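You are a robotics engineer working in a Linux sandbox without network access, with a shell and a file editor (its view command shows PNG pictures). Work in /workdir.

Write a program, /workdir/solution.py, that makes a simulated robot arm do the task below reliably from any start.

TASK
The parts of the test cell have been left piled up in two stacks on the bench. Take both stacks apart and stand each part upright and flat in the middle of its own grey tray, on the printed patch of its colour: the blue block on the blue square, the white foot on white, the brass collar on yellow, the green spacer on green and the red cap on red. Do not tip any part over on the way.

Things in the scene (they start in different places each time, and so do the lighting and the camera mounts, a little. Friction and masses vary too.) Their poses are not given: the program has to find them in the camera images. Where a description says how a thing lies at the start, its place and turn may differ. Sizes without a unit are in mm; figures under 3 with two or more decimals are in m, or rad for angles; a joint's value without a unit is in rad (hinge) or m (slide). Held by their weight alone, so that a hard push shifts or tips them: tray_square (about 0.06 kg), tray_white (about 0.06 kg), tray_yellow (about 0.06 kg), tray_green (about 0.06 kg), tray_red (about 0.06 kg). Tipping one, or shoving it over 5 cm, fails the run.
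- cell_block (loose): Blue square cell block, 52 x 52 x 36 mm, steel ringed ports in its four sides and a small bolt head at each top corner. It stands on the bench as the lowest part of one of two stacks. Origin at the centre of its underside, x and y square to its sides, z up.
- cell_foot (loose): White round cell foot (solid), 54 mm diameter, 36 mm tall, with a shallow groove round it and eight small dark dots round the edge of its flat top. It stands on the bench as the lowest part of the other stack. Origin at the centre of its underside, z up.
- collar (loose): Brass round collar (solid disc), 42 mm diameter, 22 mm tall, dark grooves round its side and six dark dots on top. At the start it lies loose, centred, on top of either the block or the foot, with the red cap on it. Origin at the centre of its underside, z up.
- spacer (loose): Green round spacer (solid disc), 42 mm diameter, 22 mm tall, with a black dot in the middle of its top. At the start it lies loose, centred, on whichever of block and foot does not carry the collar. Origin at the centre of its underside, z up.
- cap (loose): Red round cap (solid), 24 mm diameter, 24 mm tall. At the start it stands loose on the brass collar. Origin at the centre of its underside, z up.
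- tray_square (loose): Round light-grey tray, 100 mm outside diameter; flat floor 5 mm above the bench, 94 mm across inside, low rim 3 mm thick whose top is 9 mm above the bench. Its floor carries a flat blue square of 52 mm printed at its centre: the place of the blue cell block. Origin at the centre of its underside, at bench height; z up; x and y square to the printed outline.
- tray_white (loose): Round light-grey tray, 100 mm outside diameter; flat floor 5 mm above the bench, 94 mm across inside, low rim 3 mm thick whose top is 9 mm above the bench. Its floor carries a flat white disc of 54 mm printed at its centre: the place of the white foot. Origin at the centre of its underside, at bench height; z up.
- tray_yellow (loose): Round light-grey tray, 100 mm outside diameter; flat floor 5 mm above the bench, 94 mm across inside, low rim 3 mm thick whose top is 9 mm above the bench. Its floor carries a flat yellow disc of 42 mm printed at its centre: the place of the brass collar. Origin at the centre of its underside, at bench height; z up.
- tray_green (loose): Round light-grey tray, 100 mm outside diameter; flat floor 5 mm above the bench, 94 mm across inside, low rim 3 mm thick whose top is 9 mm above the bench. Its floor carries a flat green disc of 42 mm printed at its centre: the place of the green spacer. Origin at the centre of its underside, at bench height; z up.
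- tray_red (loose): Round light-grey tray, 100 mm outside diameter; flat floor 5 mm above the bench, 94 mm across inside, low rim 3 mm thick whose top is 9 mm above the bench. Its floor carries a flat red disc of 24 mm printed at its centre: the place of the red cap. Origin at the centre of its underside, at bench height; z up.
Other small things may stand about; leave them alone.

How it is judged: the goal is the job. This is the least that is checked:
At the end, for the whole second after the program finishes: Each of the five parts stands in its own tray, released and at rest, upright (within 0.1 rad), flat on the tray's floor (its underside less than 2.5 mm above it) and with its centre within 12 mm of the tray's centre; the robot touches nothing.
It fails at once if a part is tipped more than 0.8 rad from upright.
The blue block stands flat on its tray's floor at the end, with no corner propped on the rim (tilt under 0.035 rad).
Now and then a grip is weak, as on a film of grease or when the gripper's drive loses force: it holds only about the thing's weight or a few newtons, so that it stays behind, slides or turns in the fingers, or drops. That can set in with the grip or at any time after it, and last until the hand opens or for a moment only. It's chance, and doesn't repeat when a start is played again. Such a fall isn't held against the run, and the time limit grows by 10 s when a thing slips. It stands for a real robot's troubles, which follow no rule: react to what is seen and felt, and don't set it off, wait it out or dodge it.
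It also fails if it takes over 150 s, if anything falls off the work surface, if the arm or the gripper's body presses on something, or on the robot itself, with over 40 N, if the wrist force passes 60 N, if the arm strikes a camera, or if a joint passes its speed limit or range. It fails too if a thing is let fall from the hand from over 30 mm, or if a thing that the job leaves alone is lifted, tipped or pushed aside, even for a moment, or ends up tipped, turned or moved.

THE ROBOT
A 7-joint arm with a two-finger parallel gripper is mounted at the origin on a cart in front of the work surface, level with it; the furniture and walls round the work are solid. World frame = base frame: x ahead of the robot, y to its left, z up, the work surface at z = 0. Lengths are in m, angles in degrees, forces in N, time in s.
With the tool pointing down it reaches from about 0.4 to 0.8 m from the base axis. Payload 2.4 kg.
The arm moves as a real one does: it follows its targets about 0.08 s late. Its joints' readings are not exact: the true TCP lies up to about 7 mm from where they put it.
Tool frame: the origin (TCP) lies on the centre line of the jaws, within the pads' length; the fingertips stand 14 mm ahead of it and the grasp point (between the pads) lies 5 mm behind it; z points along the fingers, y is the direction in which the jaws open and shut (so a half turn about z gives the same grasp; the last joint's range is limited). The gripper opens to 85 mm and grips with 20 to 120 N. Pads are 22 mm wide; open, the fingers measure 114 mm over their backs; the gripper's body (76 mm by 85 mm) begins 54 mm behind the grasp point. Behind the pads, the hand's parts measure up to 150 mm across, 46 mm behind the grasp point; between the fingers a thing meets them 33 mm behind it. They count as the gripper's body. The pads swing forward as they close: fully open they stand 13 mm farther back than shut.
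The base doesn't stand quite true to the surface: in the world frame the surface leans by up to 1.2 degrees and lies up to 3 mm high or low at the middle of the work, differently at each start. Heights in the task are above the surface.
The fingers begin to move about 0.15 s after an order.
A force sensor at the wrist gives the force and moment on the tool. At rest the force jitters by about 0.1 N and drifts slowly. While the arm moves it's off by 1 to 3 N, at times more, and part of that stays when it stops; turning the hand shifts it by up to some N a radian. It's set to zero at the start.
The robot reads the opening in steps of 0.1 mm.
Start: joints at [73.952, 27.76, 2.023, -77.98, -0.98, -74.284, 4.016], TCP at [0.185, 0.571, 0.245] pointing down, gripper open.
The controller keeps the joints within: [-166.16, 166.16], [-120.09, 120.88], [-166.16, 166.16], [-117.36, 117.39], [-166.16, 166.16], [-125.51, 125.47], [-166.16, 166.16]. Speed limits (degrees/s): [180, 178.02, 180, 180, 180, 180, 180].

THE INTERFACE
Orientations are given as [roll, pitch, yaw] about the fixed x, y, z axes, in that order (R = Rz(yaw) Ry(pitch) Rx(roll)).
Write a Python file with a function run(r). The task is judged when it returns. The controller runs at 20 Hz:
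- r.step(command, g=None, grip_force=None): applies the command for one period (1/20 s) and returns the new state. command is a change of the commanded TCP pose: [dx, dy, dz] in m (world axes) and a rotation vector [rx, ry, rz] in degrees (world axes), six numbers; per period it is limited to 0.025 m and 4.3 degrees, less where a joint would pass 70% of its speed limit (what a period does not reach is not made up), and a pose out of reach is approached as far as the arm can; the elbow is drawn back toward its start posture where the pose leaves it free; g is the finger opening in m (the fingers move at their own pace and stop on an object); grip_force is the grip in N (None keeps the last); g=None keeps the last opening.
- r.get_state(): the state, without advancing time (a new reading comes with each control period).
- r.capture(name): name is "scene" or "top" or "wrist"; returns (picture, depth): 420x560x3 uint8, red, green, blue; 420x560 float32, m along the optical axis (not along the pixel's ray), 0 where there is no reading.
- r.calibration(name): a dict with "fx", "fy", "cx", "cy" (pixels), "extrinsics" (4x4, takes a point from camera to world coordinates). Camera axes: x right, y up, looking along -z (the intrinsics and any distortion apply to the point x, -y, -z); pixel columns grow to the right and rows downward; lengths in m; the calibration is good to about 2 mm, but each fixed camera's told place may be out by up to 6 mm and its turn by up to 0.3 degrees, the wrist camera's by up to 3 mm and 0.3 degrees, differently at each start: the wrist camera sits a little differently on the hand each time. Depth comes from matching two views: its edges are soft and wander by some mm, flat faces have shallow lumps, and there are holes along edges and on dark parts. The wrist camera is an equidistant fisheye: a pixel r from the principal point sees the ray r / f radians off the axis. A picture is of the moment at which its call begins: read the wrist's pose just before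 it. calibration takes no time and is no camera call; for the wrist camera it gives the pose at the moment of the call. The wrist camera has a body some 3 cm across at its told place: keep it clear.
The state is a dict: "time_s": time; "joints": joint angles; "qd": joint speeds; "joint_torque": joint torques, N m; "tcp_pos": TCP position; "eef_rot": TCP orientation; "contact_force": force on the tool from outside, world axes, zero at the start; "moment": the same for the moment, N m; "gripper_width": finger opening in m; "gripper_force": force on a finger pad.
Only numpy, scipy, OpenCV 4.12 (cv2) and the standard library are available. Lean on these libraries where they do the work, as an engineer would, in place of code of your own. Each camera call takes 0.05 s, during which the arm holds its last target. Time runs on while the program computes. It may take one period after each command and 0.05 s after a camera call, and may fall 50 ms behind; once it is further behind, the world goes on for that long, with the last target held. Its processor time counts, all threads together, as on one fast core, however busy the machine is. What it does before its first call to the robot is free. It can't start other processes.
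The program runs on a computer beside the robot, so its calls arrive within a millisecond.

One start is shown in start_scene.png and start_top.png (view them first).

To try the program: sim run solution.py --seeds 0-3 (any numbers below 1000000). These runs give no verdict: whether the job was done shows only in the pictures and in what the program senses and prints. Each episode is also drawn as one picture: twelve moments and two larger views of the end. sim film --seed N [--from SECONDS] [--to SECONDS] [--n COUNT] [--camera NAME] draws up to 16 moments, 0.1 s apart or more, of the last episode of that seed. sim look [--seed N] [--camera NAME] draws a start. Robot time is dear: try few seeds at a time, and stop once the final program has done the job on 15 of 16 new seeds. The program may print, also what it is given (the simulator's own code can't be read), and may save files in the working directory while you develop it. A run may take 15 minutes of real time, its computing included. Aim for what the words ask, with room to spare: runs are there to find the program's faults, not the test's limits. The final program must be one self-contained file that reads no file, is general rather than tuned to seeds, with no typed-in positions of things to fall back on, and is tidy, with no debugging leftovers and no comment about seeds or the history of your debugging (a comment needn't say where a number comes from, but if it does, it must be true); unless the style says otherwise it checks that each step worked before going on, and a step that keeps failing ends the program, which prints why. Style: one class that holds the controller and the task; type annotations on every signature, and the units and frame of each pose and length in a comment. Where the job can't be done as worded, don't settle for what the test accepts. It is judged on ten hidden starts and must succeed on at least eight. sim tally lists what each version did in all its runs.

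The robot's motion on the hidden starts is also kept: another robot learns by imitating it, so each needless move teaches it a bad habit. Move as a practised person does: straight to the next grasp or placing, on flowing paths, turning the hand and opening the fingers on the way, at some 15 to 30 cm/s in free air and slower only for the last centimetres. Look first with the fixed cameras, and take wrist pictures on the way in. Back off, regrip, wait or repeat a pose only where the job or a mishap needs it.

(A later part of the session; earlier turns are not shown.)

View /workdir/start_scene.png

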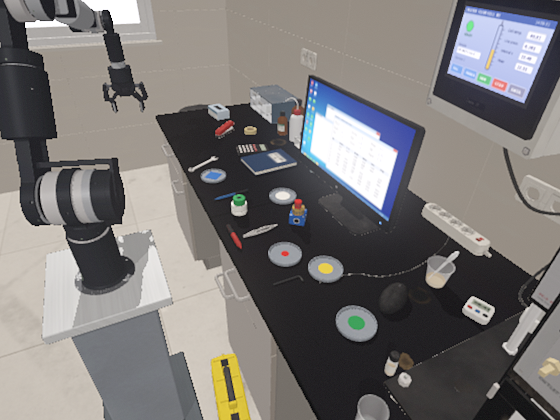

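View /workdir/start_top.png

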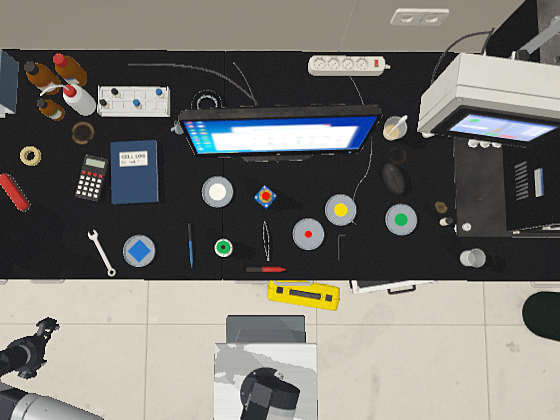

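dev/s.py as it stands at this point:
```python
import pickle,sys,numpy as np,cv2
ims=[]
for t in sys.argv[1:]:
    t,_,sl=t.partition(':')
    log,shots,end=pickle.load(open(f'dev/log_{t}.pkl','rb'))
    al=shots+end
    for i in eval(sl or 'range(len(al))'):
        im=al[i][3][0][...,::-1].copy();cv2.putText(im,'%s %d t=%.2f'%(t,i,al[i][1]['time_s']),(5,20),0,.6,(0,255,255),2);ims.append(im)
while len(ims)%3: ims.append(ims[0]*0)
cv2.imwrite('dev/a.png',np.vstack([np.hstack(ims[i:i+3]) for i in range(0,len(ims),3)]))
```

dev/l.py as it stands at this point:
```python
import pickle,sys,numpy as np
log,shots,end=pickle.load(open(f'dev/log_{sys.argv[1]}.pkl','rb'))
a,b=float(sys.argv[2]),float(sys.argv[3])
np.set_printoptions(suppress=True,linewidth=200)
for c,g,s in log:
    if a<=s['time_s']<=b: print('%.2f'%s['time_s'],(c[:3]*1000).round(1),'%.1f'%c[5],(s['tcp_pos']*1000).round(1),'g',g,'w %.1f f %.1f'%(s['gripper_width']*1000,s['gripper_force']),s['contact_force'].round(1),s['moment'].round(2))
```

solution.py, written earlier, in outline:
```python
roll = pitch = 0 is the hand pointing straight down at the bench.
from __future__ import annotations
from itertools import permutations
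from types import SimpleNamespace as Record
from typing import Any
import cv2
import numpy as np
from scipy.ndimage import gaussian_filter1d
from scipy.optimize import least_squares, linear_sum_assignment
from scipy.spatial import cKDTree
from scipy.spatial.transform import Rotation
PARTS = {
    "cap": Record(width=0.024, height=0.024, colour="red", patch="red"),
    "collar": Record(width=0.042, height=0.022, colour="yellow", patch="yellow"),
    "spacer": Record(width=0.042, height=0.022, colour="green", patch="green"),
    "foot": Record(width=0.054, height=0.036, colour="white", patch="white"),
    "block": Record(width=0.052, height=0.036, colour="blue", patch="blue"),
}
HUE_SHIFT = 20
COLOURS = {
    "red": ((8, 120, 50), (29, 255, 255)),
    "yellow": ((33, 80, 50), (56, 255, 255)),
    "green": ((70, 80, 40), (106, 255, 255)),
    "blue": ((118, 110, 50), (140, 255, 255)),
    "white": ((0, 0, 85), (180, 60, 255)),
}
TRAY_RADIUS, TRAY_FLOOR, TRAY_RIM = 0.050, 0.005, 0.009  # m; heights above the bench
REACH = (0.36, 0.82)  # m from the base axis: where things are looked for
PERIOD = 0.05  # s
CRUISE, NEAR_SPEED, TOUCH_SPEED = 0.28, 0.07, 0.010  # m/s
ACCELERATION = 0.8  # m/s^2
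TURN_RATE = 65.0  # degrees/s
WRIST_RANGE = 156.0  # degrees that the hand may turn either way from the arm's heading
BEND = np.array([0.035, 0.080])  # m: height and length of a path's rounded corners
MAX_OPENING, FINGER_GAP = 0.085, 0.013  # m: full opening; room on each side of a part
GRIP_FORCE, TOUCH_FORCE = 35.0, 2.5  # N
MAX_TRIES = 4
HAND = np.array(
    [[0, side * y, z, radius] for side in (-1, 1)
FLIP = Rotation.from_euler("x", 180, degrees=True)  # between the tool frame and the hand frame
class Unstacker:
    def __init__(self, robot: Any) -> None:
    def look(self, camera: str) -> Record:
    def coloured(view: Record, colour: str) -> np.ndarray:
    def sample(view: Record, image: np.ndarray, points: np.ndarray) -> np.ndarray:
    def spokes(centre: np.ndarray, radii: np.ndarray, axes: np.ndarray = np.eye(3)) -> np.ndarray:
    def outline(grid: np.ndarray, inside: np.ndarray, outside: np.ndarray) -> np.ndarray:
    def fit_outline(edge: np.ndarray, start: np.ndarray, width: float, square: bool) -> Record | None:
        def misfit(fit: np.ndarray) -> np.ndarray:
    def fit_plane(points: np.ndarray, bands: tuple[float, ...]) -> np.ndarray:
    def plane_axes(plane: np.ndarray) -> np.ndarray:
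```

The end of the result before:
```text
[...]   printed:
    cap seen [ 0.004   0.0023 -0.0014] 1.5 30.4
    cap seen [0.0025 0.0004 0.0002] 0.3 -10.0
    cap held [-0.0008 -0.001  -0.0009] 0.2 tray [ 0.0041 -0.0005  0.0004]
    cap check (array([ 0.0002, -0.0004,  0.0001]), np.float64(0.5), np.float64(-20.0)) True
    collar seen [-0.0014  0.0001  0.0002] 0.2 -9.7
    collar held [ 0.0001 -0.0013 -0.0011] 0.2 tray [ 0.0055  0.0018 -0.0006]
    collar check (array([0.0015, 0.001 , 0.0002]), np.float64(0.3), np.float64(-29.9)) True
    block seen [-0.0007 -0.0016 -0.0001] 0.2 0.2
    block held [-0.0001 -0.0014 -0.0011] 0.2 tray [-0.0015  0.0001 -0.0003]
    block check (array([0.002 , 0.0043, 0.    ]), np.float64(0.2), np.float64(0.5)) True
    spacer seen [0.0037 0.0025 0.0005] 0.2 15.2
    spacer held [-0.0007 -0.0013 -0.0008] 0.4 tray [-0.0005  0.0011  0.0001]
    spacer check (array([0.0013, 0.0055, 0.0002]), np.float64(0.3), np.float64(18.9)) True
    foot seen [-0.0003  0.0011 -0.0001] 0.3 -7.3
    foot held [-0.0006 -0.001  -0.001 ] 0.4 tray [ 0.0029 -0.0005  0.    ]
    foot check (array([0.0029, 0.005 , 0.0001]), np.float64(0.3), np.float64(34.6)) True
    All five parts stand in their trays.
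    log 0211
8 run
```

```bash
cd /workdir; python3 dev/s.py 0211:8,9,10,11,12,13,14,15,16,17,-2,-1; python3 - <<'E'
import pickle,numpy as np
log,shots,end=pickle.load(open('dev/log_0211.pkl','rb'))
np.set_printoptions(suppress=True,linewidth=200)
for c,g,s in log:
    if np.linalg.norm(s['contact_force'])>9: print('%.2f'%s['time_s'],(c[:3]*1000).round(1),(s['tcp_pos']*1000).round(1),g,'%.1f'%(s['gripper_width']*1e3),s['contact_force'].round(1),s['joints'].round(0))
E
python3 dev/l.py 0211 17.3 19.6
```

View /workdir/dev/a.png

```text
2.65 [-0.   0.   0.3] [458.1 324.7  70.7] 0.0 22.6 [-1.2 -0.1  9.2] [ 41.  35.  -2. -95.   1. -50. -52.]
4.35 [ 0.  -0.  -0.5] [423.8 146.9  18.7] 0.0 22.6 [-1.7 -0.4 16.3] [  28.   30.   -5. -115.    4.  -35.  -81.]
4.40 [0. 0. 0.] [423.8 146.9  18.6] 0.05 22.6 [-4.2 -1.5 21.4] [  28.   30.   -5. -115.    4.  -35.  -81.]
4.45 [0. 0. 0.] [423.8 146.9  18.6] 0.05 22.6 [-3.7 -1.3 19.6] [  28.   30.   -5. -115.    4.  -35.  -81.]
4.50 [0. 0. 0.] [423.8 146.9  18.6] 0.05 22.6 [-3.1 -1.3 18.3] [  28.   30.   -5. -115.    4.  -35.  -81.]
6.45 [0. 0. 0.] [456.9 323.9  46.7] 0.0 40.7 [-3.6 -2.1 12. ] [ 38.  36.   1. -97.  -2. -47. -80.]
8.70 [0. 0. 0.] [628.5  75.2  18.4] 0.068 40.6 [-1.   1.5  9.7] [   8.   45.    3.  -84.   -3.  -50. -120.]
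11.25 [0. 0. 0.] [456.6 322.4  12.9] 0.0 51.5 [-5.9 -2.8 10.6] [ 41.  40.  -2. -97.   1. -43. -70.]
11.30 [0. 0. 0.] [456.7 322.4  12.9] 0.0 51.5 [-1.1 -0.6 11. ] [ 41.  40.  -2. -97.   1. -43. -70.]
11.35 [-0.   0.   0.3] [456.7 322.4  12.9] 0.0 51.5 [-1.7 -0.4 10.4] [ 41.  40.  -2. -97.   1. -43. -70.]
13.25 [0. 0. 0.] [666.3 271.9  19.5] 0.078 51.5 [-3.1  0.6  9.8] [ 24.  55.   3. -65.  -3. -60. -74.]
13.30 [0. 0. 0.] [666.4 271.9  19.5] 0.078 51.5 [-3.   0.4 10.7] [ 24.  55.   3. -65.  -3. -60. -74.]
13.35 [0. 0. 0.] [666.5 271.9  19.5] 0.078 51.5 [-3.3  0.2 11.7] [ 24.  55.   3. -65.  -3. -60. -74.]
14.10 [ -3.2 -13.5   1.4] [653.6 219.7  81.9] 0.068 78.0 [-1.3 13.3 -4.4] [ 20.  47.   3. -70.  -3. -62. -79.]
14.15 [ -3.2 -13.6   1. ] [648.9 217.3  83.5] 0.068 72.4 [-4.1 28.9  2.7] [ 20.  46.   3. -72.  -2. -61. -81.]
16.90 [0. 0. 0.] [ 524.6 -343.9   51.1] 0.0 40.7 [-3.2  2.8  9.8] [ -31.   42.    1.  -84.   -1.  -53. -149.]
19.05 [0. 0. 0.] [586.6 -88.4  18.9] 0.068 40.6 [-0.8  0.9 12.6] [  -6.   41.    1.  -92.   -1.  -46. -124.]
19.10 [0. 0. 0.] [586.6 -88.4  18.9] 0.068 40.6 [-0.7  0.5 11.5] [  -6.   41.    1.  -92.   -1.  -46. -124.]
19.15 [0. 0. 0.] [586.6 -88.4  18.9] 0.068 40.6 [-0.7  0.5 11. ] [  -6.   41.    1.  -92.   -1.  -46. -124.]
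21.45 [0. 0. 0.] [ 524.7 -343.1   17. ] 0.0 52.9 [ 1.   3.8 25.5] [ -31.   45.    1.  -85.   -1.  -49. -149.]
23.10 [ 0.  -0.  -0.5] [ 604.3 -263.6   22.2] 0.0 52.6 [-0.8  1.7  9.9] [ -22.   47.    2.  -79.   -2.  -53. -139.]
23.15 [0. 0. 0.] [ 604.3 -263.6   22.2] 0.08 52.6 [-1.1  2.  10.6] [ -22.   47.    2.  -79.   -2.  -53. -139.]
23.20 [0. 0. 0.] [ 604.3 -263.6   22.2] 0.08 52.6 [-1.5  1.9 10.7] [ -22.   47.    2.  -79.   -2.  -53. -139.]
23.25 [0. 0. 0.] [ 604.3 -263.6   22.2] 0.08 52.6 [-1.6  2.  10.9] [ -22.   47.    2.  -79.   -3.  -53. -139.]
17.30 [1.7 7.2 5.3] 0.0 [ 524.1 -338.5   68.4] g 0.0 w 40.6 f 35.4 [-0.8 -1.  -0.9] [-0.06  0.08 -0.01]
17.35 [2.4 9.8 4.1] 0.0 [ 527.1 -333.4   75.7] g 0.0 w 40.6 f 35.4 [ 0.3 -1.6  0.4] [-0.1   0.02 -0.  ]
17.40 [ 3.  12.   2.7] 0.0 [ 530.5 -324.9   81.6] g 0.0 w 40.6 f 35.4 [-0.2 -1.2  0.8] [-0.06  0.02 -0.01]
17.45 [ 3.3 13.2  1.4] 0.0 [ 533.7 -313.6   85.6] g 0.0 w 40.6 f 35.4 [-0.1 -1.4  0.7] [-0.06 -0.    0.01]
17.50 [ 3.4 13.5  0.4] 0.0 [ 536.6 -300.2   87.8] g 0.0 w 40.6 f 35.4 [ 0.3 -0.7  0.8] [-0.02  0.02  0.  ]
17.55 [ 3.4 13.6 -0.3] 0.0 [ 539.7 -286.1   88.6] g 0.0 w 40.6 f 35.4 [ 0.8  0.  -0.2] [ 0.01  0.   -0.  ]
17.60 [ 3.4 13.6 -0.7] 0.0 [ 543.2 -271.9   88.5] g 0.0 w 40.6 f 35.4 [0.6 0.5 0. ] [ 0.02  0.   -0.  ]
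17.65 [ 3.4 13.6 -0.8] 0.0 [ 546.6 -257.8   87.8] g 0.0 w 40.6 f 35.4 [ 0.3 -0.4 -0.7] [ 0.    0.   -0.01]
17.70 [ 3.4 13.6 -0.8] 0.0 [ 549.9 -243.9   86.8] g 0.0 w 40.6 f 35.4 [ 0.6 -0.8 -0.2] [ 0.02 -0.    0.  ]
17.75 [ 3.4 13.6 -0.8] 0.0 [ 553.2 -230.1   85.8] g 0.0 w 40.6 f 35.4 [ 1.  -0.8  0.4] [0.01 0.01 0.  ]
17.80 [ 3.4 13.6 -0.8] 0.0 [ 556.6 -216.4   84.9] g 0.0 w 40.6 f 35.4 [ 1.1 -0.2  0.8] [ 0.01  0.   -0.01]
17.85 [ 3.4 13.6 -0.8] 0.0 [ 559.9 -202.8   84. ] g 0.0 w 40.6 f 35.4 [-0.1 -0.6 -0.2] [ 0.01 -0.01 -0.01]
17.90 [ 3.4 13.6 -0.8] 0.0 [ 563.2 -189.2   83.2] g 0.0 w 40.6 f 35.4 [ 0.  -0.3  1.1] [ 0.01 -0.   -0.  ]
17.95 [ 3.4 13.5 -1. ] 0.0 [ 566.5 -175.7   82.4] g 0.0 w 40.6 f 35.4 [-0.5  0.2  0.3] [0.   0.01 0.  ]
18.00 [ 3.4 13.5 -1.5] 0.0 [ 569.7 -162.4   81.5] g 0.0 w 40.6 f 35.4 [-0.1 -0.5 -1. ] [ 0.01  0.   -0.01]
18.05 [ 3.3 13.3 -2.4] 0.0 [ 573.1 -149.4   80.8] g 0.0 w 40.6 f 35.4 [-0.2 -0.3 -0.1] [0.01 0.   0.01]
18.10 [ 3.2 12.7 -3.5] 0.0 [ 576.7 -136.4   79.6] g 0.0 w 40.6 f 35.4 [-0.6 -0.4  0. ] [ 0.03  0.02 -0.  ]
18.15 [ 2.8 11.2 -4.8] 0.0 [ 580.3 -123.5   77.1] g 0.0 w 40.6 f 35.4 [-0.5 -0.7  0.2] [ 0.02  0.02 -0.  ]
18.20 [ 3.  11.6 -9.2] 0.0 [ 583.7 -111.4   73. ] g 0.0 w 40.6 f 35.4 [-0.3  0.4  0. ] [0.03 0.01 0.01]
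18.30 [  1.5   6.3 -10.6] 0.0 [587.5 -93.2  60.9] g 0.0 w 40.6 f 35.4 [-0.5  0.8 -0.2] [0.11 0.03 0.02]
18.35 [ 0.   1.4 -6.9] 0.0 [588.8 -89.6  54.3] g 0.0 w 40.6 f 35.4 [0.9 0.2 0.3] [ 0.05 -0.03  0.01]
18.40 [-0.4  0.5 -5.5] 0.0 [589.2 -87.1  46.1] g 0.0 w 40.6 f 35.4 [ 0.9  0.3 -0.7] [ 0.05 -0.05  0.  ]
18.45 [-0.4  0.3 -4. ] 0.0 [588.  -86.1  38.3] g 0.0 w 40.6 f 35.4 [-0.2  0.5 -2.5] [ 0.04 -0.01  0.  ]
18.50 [-0.3  0.2 -3.3] 0.0 [586.6 -86.2  32.3] g 0.0 w 40.6 f 35.4 [ 0.4  0.1 -1.5] [0.01 0.02 0.  ]
18.55 [-0.1  0.1 -3.2] 0.0 [585.8 -86.7  28.2] g 0.0 w 40.6 f 35.4 [ 0.   0.  -0.9] [ 0.01  0.03 -0.  ]
18.60 [ 0.  -0.  -2.6] 0.0 [585.7 -87.3  25.2] g 0.0 w 40.6 f 35.4 [-0.1  0.1 -0.7] [0.02 0.02 0.01]
18.65 [ 0.  -0.  -1.2] 0.0 [585.9 -87.7  22.9] g 0.0 w 40.6 f 35.4 [ 0.2 -0.  -0.7] [-0.    0.   -0.01]
18.70 [ 0.  -0.  -0.3] 0.0 [586.  -88.   21.3] g 0.0 w 40.6 f 35.4 [ 0.4  0.  -0.9] [ 0.   -0.01 -0.02]
18.75 [ 0.  -0.  -0.5] 0.0 [586.  -88.2  20.5] g 0.0 w 40.6 f 35.4 [ 0.2  0.2 -0.4] [ 0.02  0.01 -0.01]
18.80 [ 0.  -0.  -0.5] 0.0 [586.2 -88.5  20.3] g 0.0 w 40.6 f 35.4 [ 0.2  0.1 -0.5] [-0.    0.01 -0.02]
18.85 [ 0.  -0.  -0.5] 0.0 [586.3 -88.6  20.1] g 0.0 w 40.6 f 35.4 [ 0.3  0.1 -0.3] [0.01 0.   0.  ]
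18.90 [ 0.  -0.  -0.5] 0.0 [586.5 -88.6  19.8] g 0.0 w 40.6 f 35.4 [ 0.3  0.  -0.1] [ 0.    0.   -0.01]
18.95 [ 0.  -0.  -0.5] 0.0 [586.5 -88.5  19.3] g 0.0 w 40.6 f 35.4 [ 0.2  0.1 -0.3] [0.02 0.01 0.  ]
19.00 [ 0.  -0.  -0.5] 0.0 [586.6 -88.4  18.9] g 0.0 w 40.6 f 36.1 [-0.7  0.2  7.9] [-0.02  0.27 -0.01]
19.05 [0. 0. 0.] 0.0 [586.6 -88.4  18.9] g 0.068 w 40.6 f 36.5 [-0.8  0.9 12.6] [ 0.06  0.31 -0.02]
19.10 [0. 0. 0.] 0.0 [586.6 -88.4  18.9] g 0.068 w 40.6 f 36.5 [-0.7  0.5 11.5] [ 0.01  0.31 -0.01]
19.15 [0. 0. 0.] 0.0 [586.6 -88.4  18.9] g 0.068 w 40.6 f 36.4 [-0.7  0.5 11. ] [-0.02  0.29 -0.03]
19.20 [0. 0. 0.] 0.0 [586.6 -88.2  18.5] g 0.068 w 46.5 f 0.0 [0.4 0.1 1. ] [ 0.02 -0.01 -0.01]
19.25 [-0.   0.   0.3] 0.0 [586.5 -88.   18.1] g 0.068 w 53.8 f 0.0 [0.3 0.1 0.4] [-0.   -0.   -0.01]
19.30 [-0.   0.   1.3] 0.0 [586.4 -87.8  17.9] g 0.068 w 61.0 f 0.0 [0.4 0.2 0.2] [0.02 0.03 0.01]
19.35 [-0.  0.  3.] 0.0 [586.2 -87.7  18. ] g 0.068 w 67.4 f 0.0 [ 0.3 -0.1 -0.3] [ 0.01  0.01 -0.01]
19.40 [-0.  0.  5.] 0.0 [585.1 -87.5  19.2] g 0.068 w 68.0 f 0.0 [-0.   0.2 -0.9] [0.01 0.01 0.01]
19.45 [-0.1  0.   6.9] 0.0 [584.  -87.4  22.5] g 0.068 w 68.0 f 0.0 [-0.3  0.  -1.3] [0.02 0.02 0.  ]
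19.50 [-0.2 -0.4  8.4] 0.0 [583.6 -87.3  28.5] g 0.068 w 68.0 f 0.0 [ 0.   0.2 -1.3] [ 0.01  0.01 -0.01]
19.55 [-0.5 -1.7  8.5] 0.0 [584.  -87.5  36.9] g 0.068 w 68.0 f 0.0 [-0.5  0.  -0.5] [-0.    0.02 -0.  ]
19.60 [-1.  -3.9  7.6] 0.0 [584.7 -88.1  46.5] g 0.068 w 68.0 f 0.0 [0.5 0.7 0.1] [ 0.06 -0.01 -0.  ]
```

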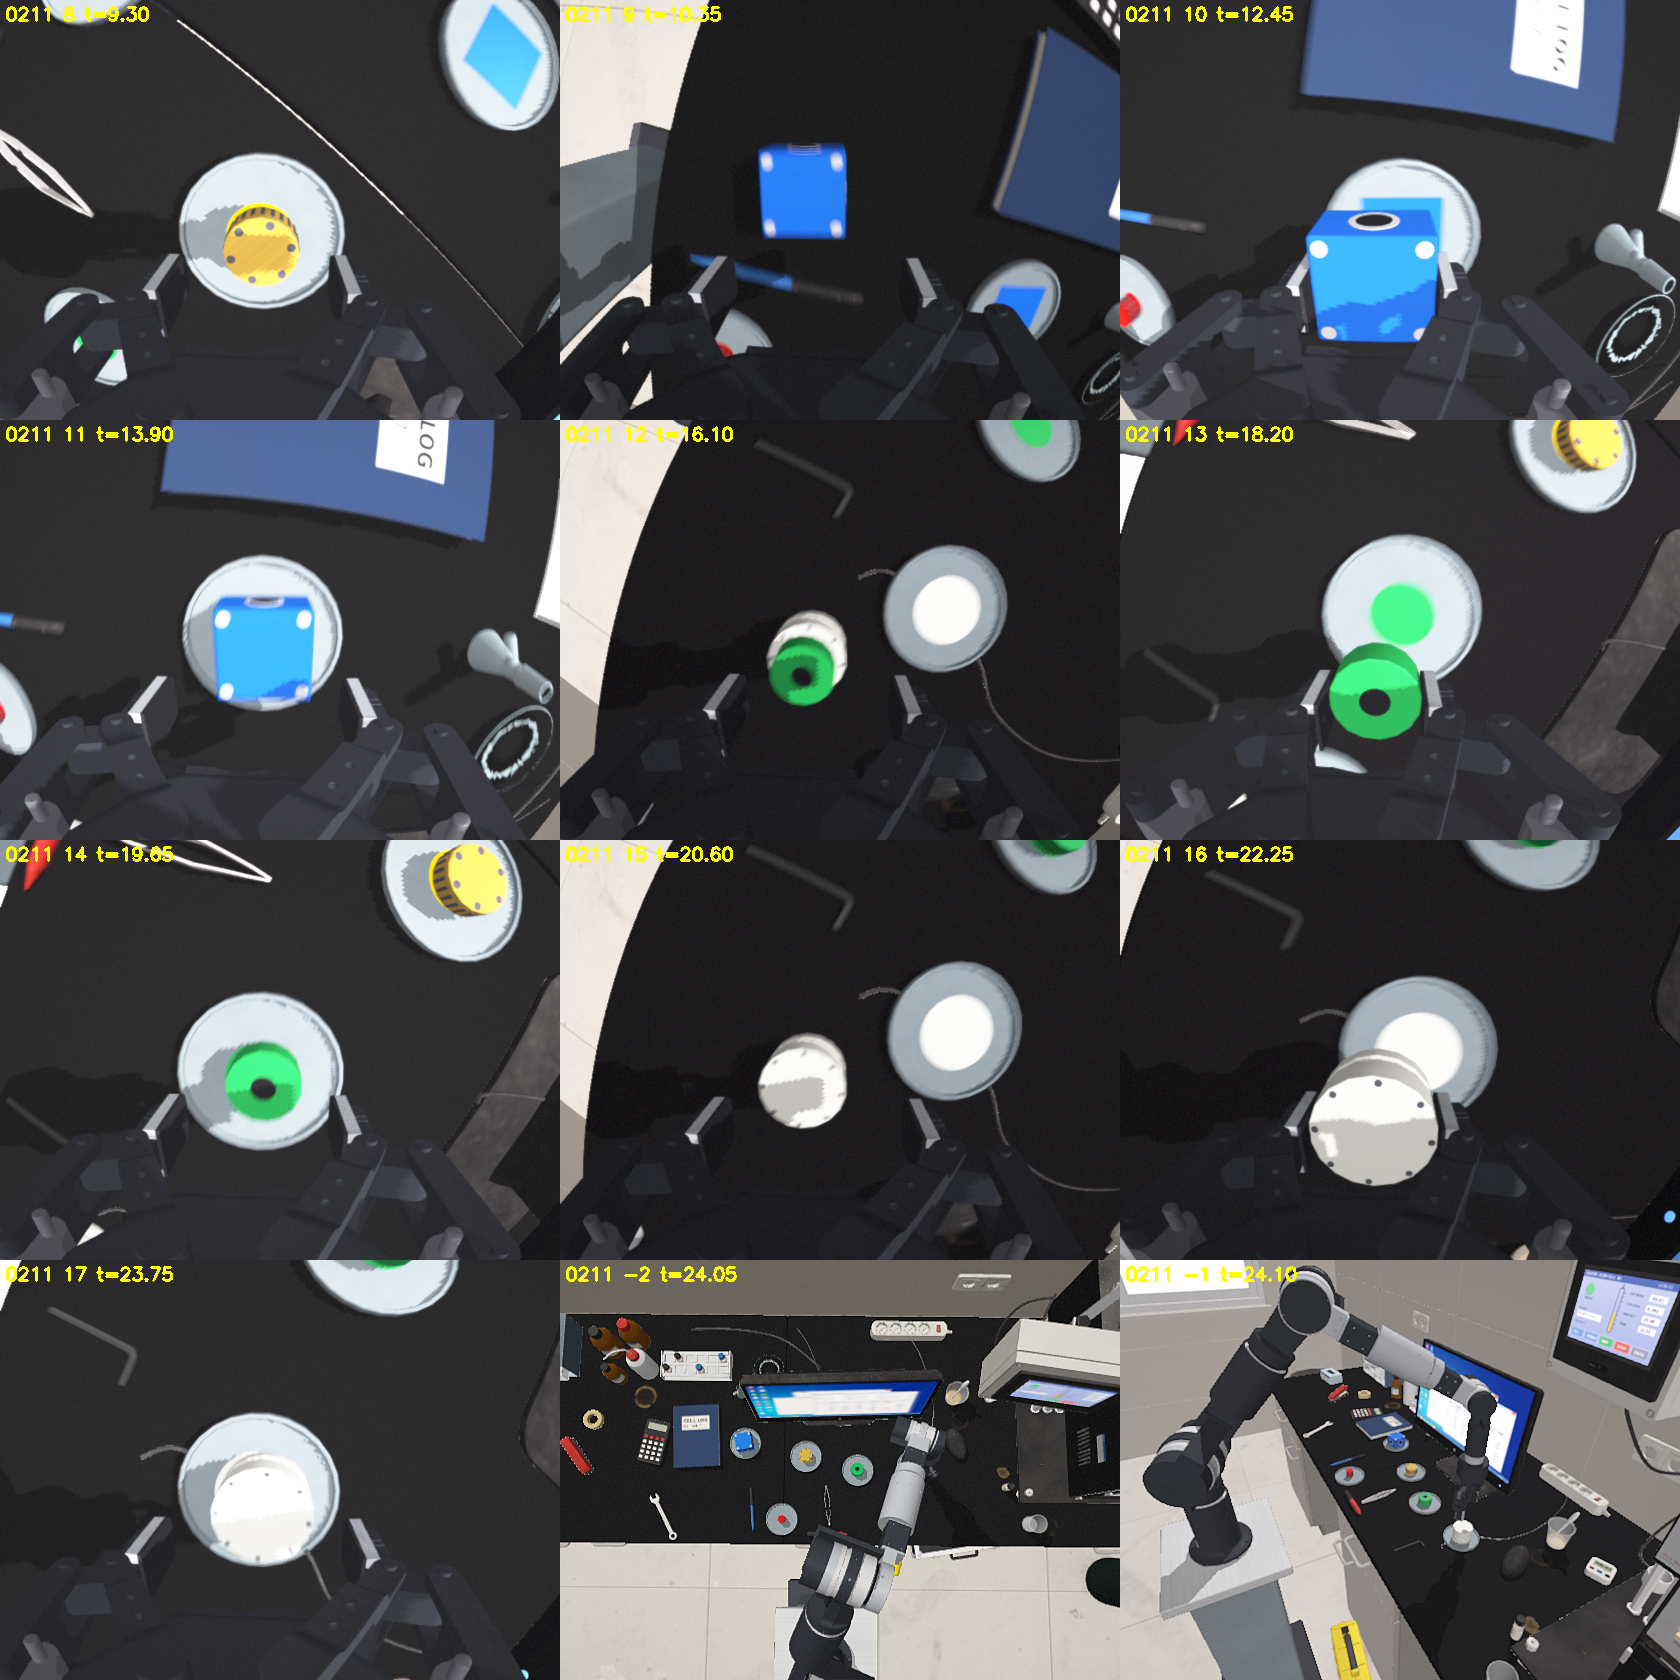

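```bash
cd /workdir; cat > dev/t.py <<'E'
import sys,pickle,numpy as np,cv2
sys.path.insert(0,'/workdir')
import solution as S
np.set_printoptions(suppress=True,linewidth=200,precision=1)
class F:
    def get_state(s): return s.cur[1]
    def calibration(s,n): return s.cur[2]
    def capture(s,n):
        if n=='scene': return s.shots[1][3]
        return s.cur[3]
def load(tag):
    log,shots,end=pickle.load(open(f'dev/log_{tag}.pkl','rb'))
    f=F();f.shots=shots;f.cur=shots[0]
    f.calibration=lambda n: shots[1][2] if n=='scene' else f.cur[2]
    u=S.Unstacker(f);u.survey();return u,f,log,shots,end
def ridge(u,v,at):
    at=at.copy()
    for _ in range(2):
        radii=np.arange(.038,.060,.0005);g=u.spokes(at+[0,0,.003],radii);h=u.sample(v,v.points[...,2],g)-at[2]
        e=u.outline(g,(h>0)&(h<.008),(h<-.0015))
        f=u.fit_outline(e[:,:2],at[:2],.101,False)
        if f is None: return None,None
        at[:2]=f.centre
    return at,(round(f.res*1e3,1),f.n)
if __name__=='__main__':
  ims=[]
  for tag in sys.argv[1:]:
    u,f,log,shots,end=load(tag);print(tag)
    for sh in shots[2:]:
        f.cur=sh;v=u.look('wrist')
        for k,t in u.trays.items():
            if np.hypot(*(t.at-v.hand[:3])[:2])<.04:
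                a=u.see_tray(v,t.at)
                if a is None: continue
                b,q=ridge(u,v,a);p=u.see_part(v,k,a) if sh[1]['gripper_force']<1 else None
                print(' ',k,'held' if sh[1]['gripper_force']>1 else 'chk ',a*1e3,None if b is None else (b-a)[:2]*1e3,q,p and (p.at-a)*1e3)
                if tag==sys.argv[1]:
                    g=np.moveaxis(np.mgrid[-.07:.07:.0004,-.07:.07:.0004],0,-1);g=np.dstack([g,0*g[...,0]])+a
                    h=np.nan_to_num(u.sample(v,v.points[...,2],g)-a[2],nan=-1)
                    i1=cv2.applyColorMap(np.clip((h+.007)/.014*255,0,255).astype('u1'),cv2.COLORMAP_TURBO);i2=np.nan_to_num(u.sample(v,sh[3][0],g))[...,::-1].astype('u1').copy()
                    for i in(i1,i2): cv2.circle(i,(175,175),125,(255,0,255))
                    ims.append(np.vstack([i1,i2]))
  cv2.imwrite('dev/a.png',np.vstack([np.hstack(ims[:5]),np.hstack(ims[5:10])]))
E
python3 dev/t.py 0211 5523 1503 0562
```

View /workdir/dev/a.png

```text
0211
  cap held [424.8 145.8   4. ] [-0.   0.4] (np.float64(-0.5), 91) None
  cap chk  [425.  146.7   3.9] [-0.2 -0.7] (np.float64(-0.5), 98) [ 0.2 -0.4  0.1]
  collar held [628.8  75.    3.4] [-0.6  0.2] (np.float64(-0.2), 82) None
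  collar chk  [628.3  75.2   3.4] [0.2 0.3] (np.float64(-0.7), 110) [1.3 0.8 0.1]
  block held [667.7 270.5   3.2] [-2.4 -1.6] (np.float64(-0.1), 65) None
  block chk  [665.9 267.3   3.4] [0.3 2.2] (np.float64(-0.7), 114) [2.1 4.2 0. ]
  spacer held [587.7 -88.    3.8] [-0.4 -4.3] (np.float64(-0.6), 91) None
  spacer chk  [586.8 -93.9   3.5] [-0.   1.9] (np.float64(-0.7), 108) [1.4 5.6 0.2]
  foot held [ 605.4 -263.9    3.8] [-2.5 -3.7] (np.float64(-0.2), 77) None
  foot chk  [ 603.4 -268.6    3.5] [-0.8  1.6] (np.float64(-0.9), 117) [2.9 5.  0.1]
5523
  spacer held [441.2 434.    0.8] [-0.1 -0.9] (np.float64(-0.3), 84) None
  spacer chk  [441.4 433.3   0.5] [0.  0.2] (np.float64(-0.5), 102) [-0.   1.4  0.2]
  cap held [425.1 155.8   1.5] [-0.  -0.8] (np.float64(-0.5), 89) None
  cap chk  [425.3 155.4   1.3] [-0.1  0.1] (np.float64(-0.6), 94) [0.1 0.2 0.1]
  collar held [578.4 136.    0.9] [-0.1 -0.9] (np.float64(-0.5), 85) None
  collar chk  [578.4 135.4   0.8] [-0.3  0.5] (np.float64(-0.6), 107) [0.3 0.7 0.2]
  block held [ 642.3 -239.3    1. ] [-0.2 -1.2] (np.float64(0.0), 55) None
  block chk  [ 643.3 -240.7    1.1] [-0.1  0.2] (np.float64(-0.7), 113) [-0.8  1.3 -0. ]
  foot held [640.7 274.7   0.6] [-0.1 -1. ] (np.float64(-0.5), 85) None
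  foot chk  [640.8 274.    0.4] [-0.3  0.2] (np.float64(-0.7), 117) [-0.4  0.5  0.1]
1503
  spacer held [ 620.2 -237.4    2. ] [-0.3 -0.6] (np.float64(0.1), 82) None
  spacer chk  [ 620.  -238.4    2.1] [0.3 0.5] (np.float64(-0.4), 105) [1.8 1.7 0.2]
  cap held [651.7 217.    1.6] [-0.3 -0.4] (np.float64(-0.5), 92) None
  cap chk  [651.3 216.5   1.5] [0.2 0.2] (np.float64(-0.3), 98) [0.6 0.7 0.2]
  foot held [608.7   0.6   2. ] [ 0.3 -0.3] (np.float64(-0.1), 62) None
  foot chk  [609.   -0.    2.2] [-0.3  0.7] (np.float64(-0.6), 108) [0.3 1.5 0.1]
  collar held [516.5 140.7   2.6] [-0.3 -0.5] (np.float64(-0.3), 84) None
  collar chk  [516.4 140.    2.6] [0.1 0.6] (np.float64(-0.4), 106) [-0.3  0.4  0.3]
  block held [ 505.4 -106.6    3. ] [-0.5 -0.3] (np.float64(-0.3), 76) None
  block chk  [ 505.1 -107.3    3. ] [-0.1  0.5] (np.float64(-0.4), 108) [0.7 0.6 0.3]
0562
  spacer held [483.  386.4   5.6] [ 0.9 -1.5] (np.float64(-0.6), 89) None
  spacer chk  [484.5 384.3   5.2] [-0.6  1. ] (np.float64(-0.6), 105) [-0.8  2.5  0.2]
  foot held [ 461.1 -347.9    4.9] [0.1 0.4] (np.float64(-0.3), 71) None
  foot chk  [ 461.6 -348.5    4.9] [-0.7  1.2] (np.float64(-0.9), 119) [ 0.1  0.6 -0.1]
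  cap held [518.5 -92.6   5. ] [0.3 1. ] (np.float64(-0.5), 91) None
  cap chk  [519.1 -91.9   4.8] [-0.4  0.1] (np.float64(-0.6), 94) [ 0.2 -0.1  0.1]
  collar held [636.8   4.1   4.7] [-0.3  0.5] (np.float64(-0.2), 79) None
  collar chk  [637.    4.1   4.6] [-1.1  0.7] (np.float64(-0.8), 110) [0.2 0.5 0.1]
  block held [ 600.2 -307.     4.4] [-0.6 -0.2] (np.float64(-0.0), 60) None
  block chk  [ 600.2 -308.3    4.6] [-0.5  0.8] (np.float64(-0.7), 116) [ 0.7  1.2 -0.2]
```

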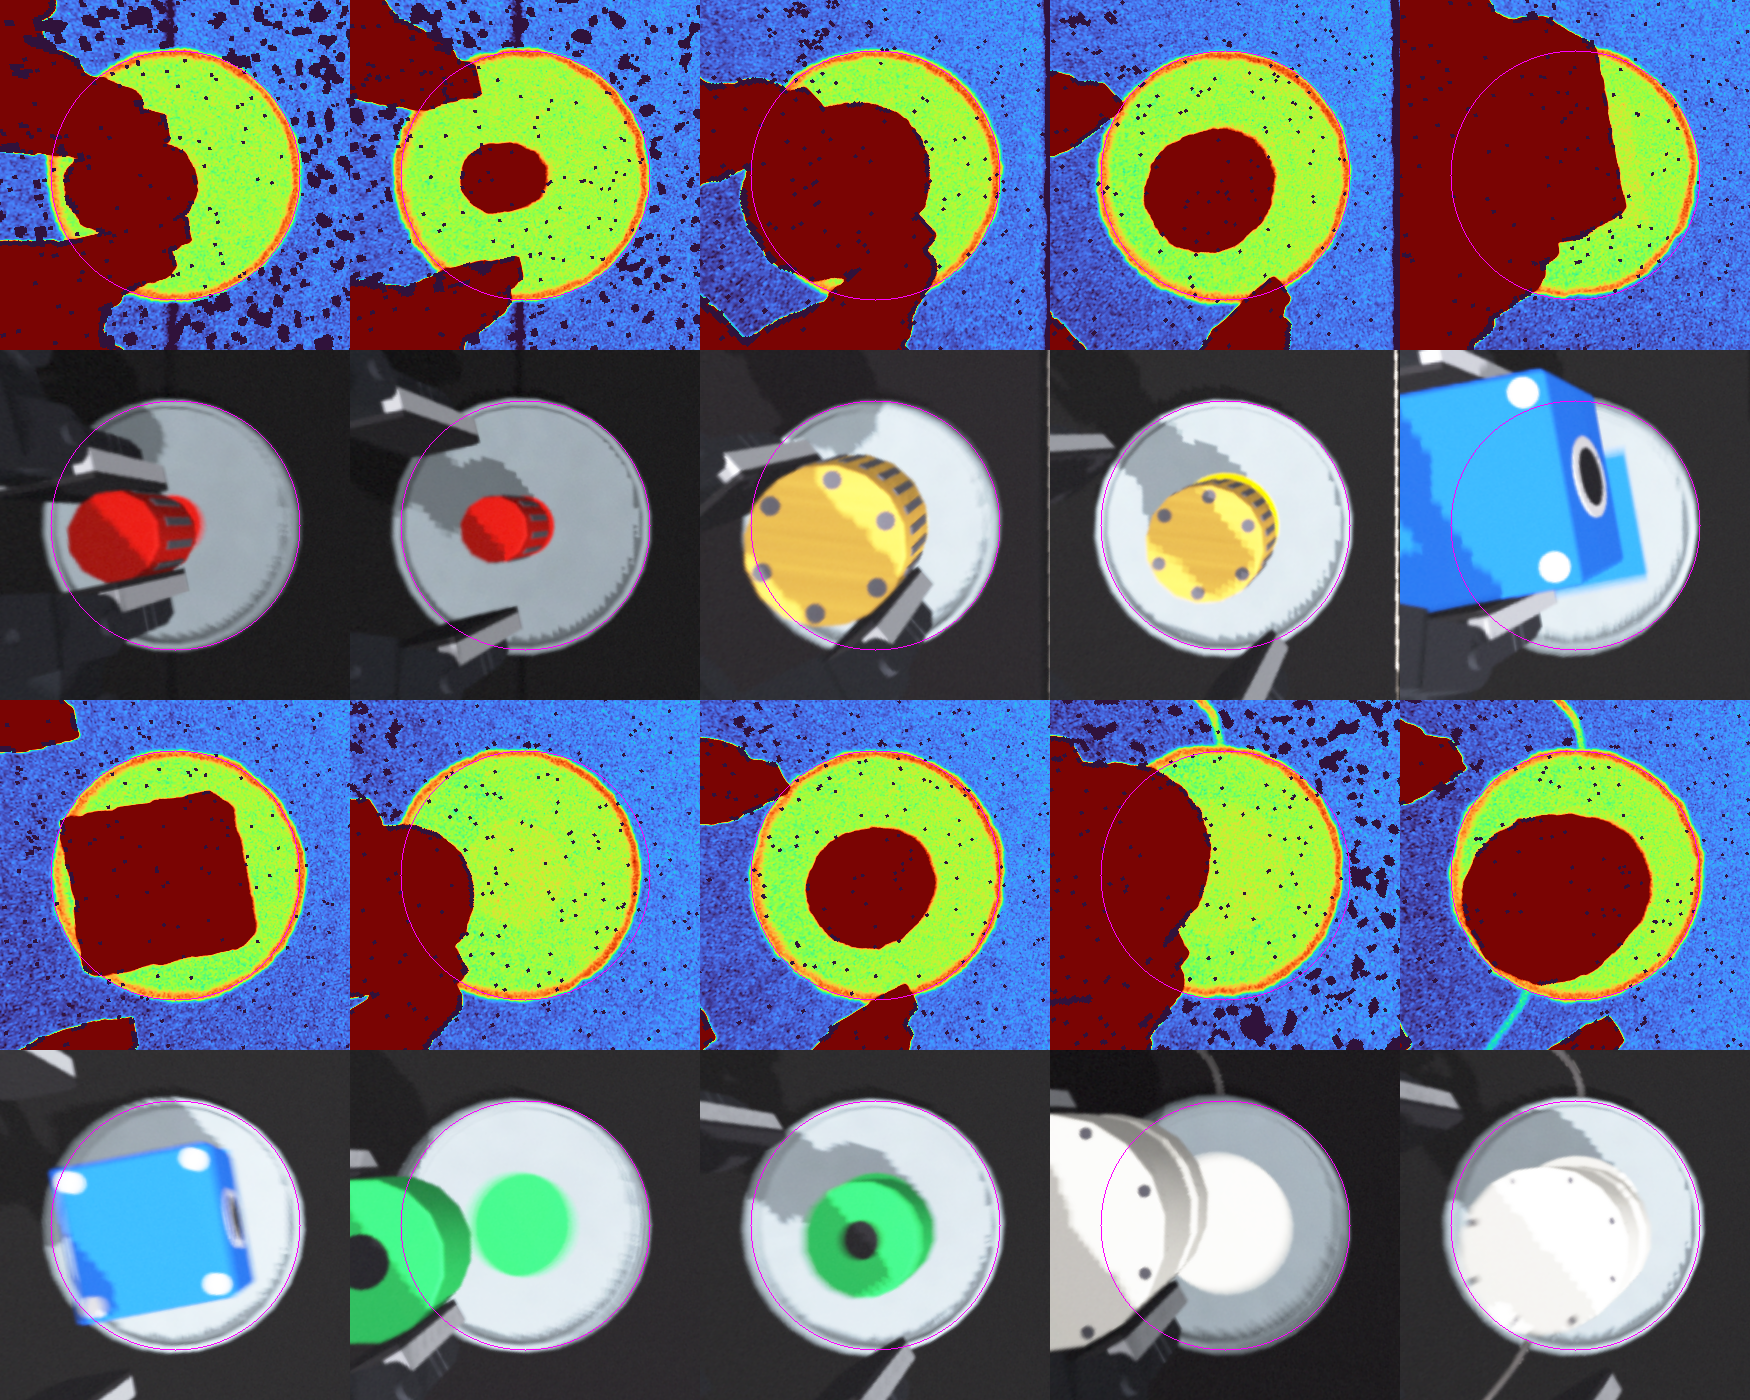

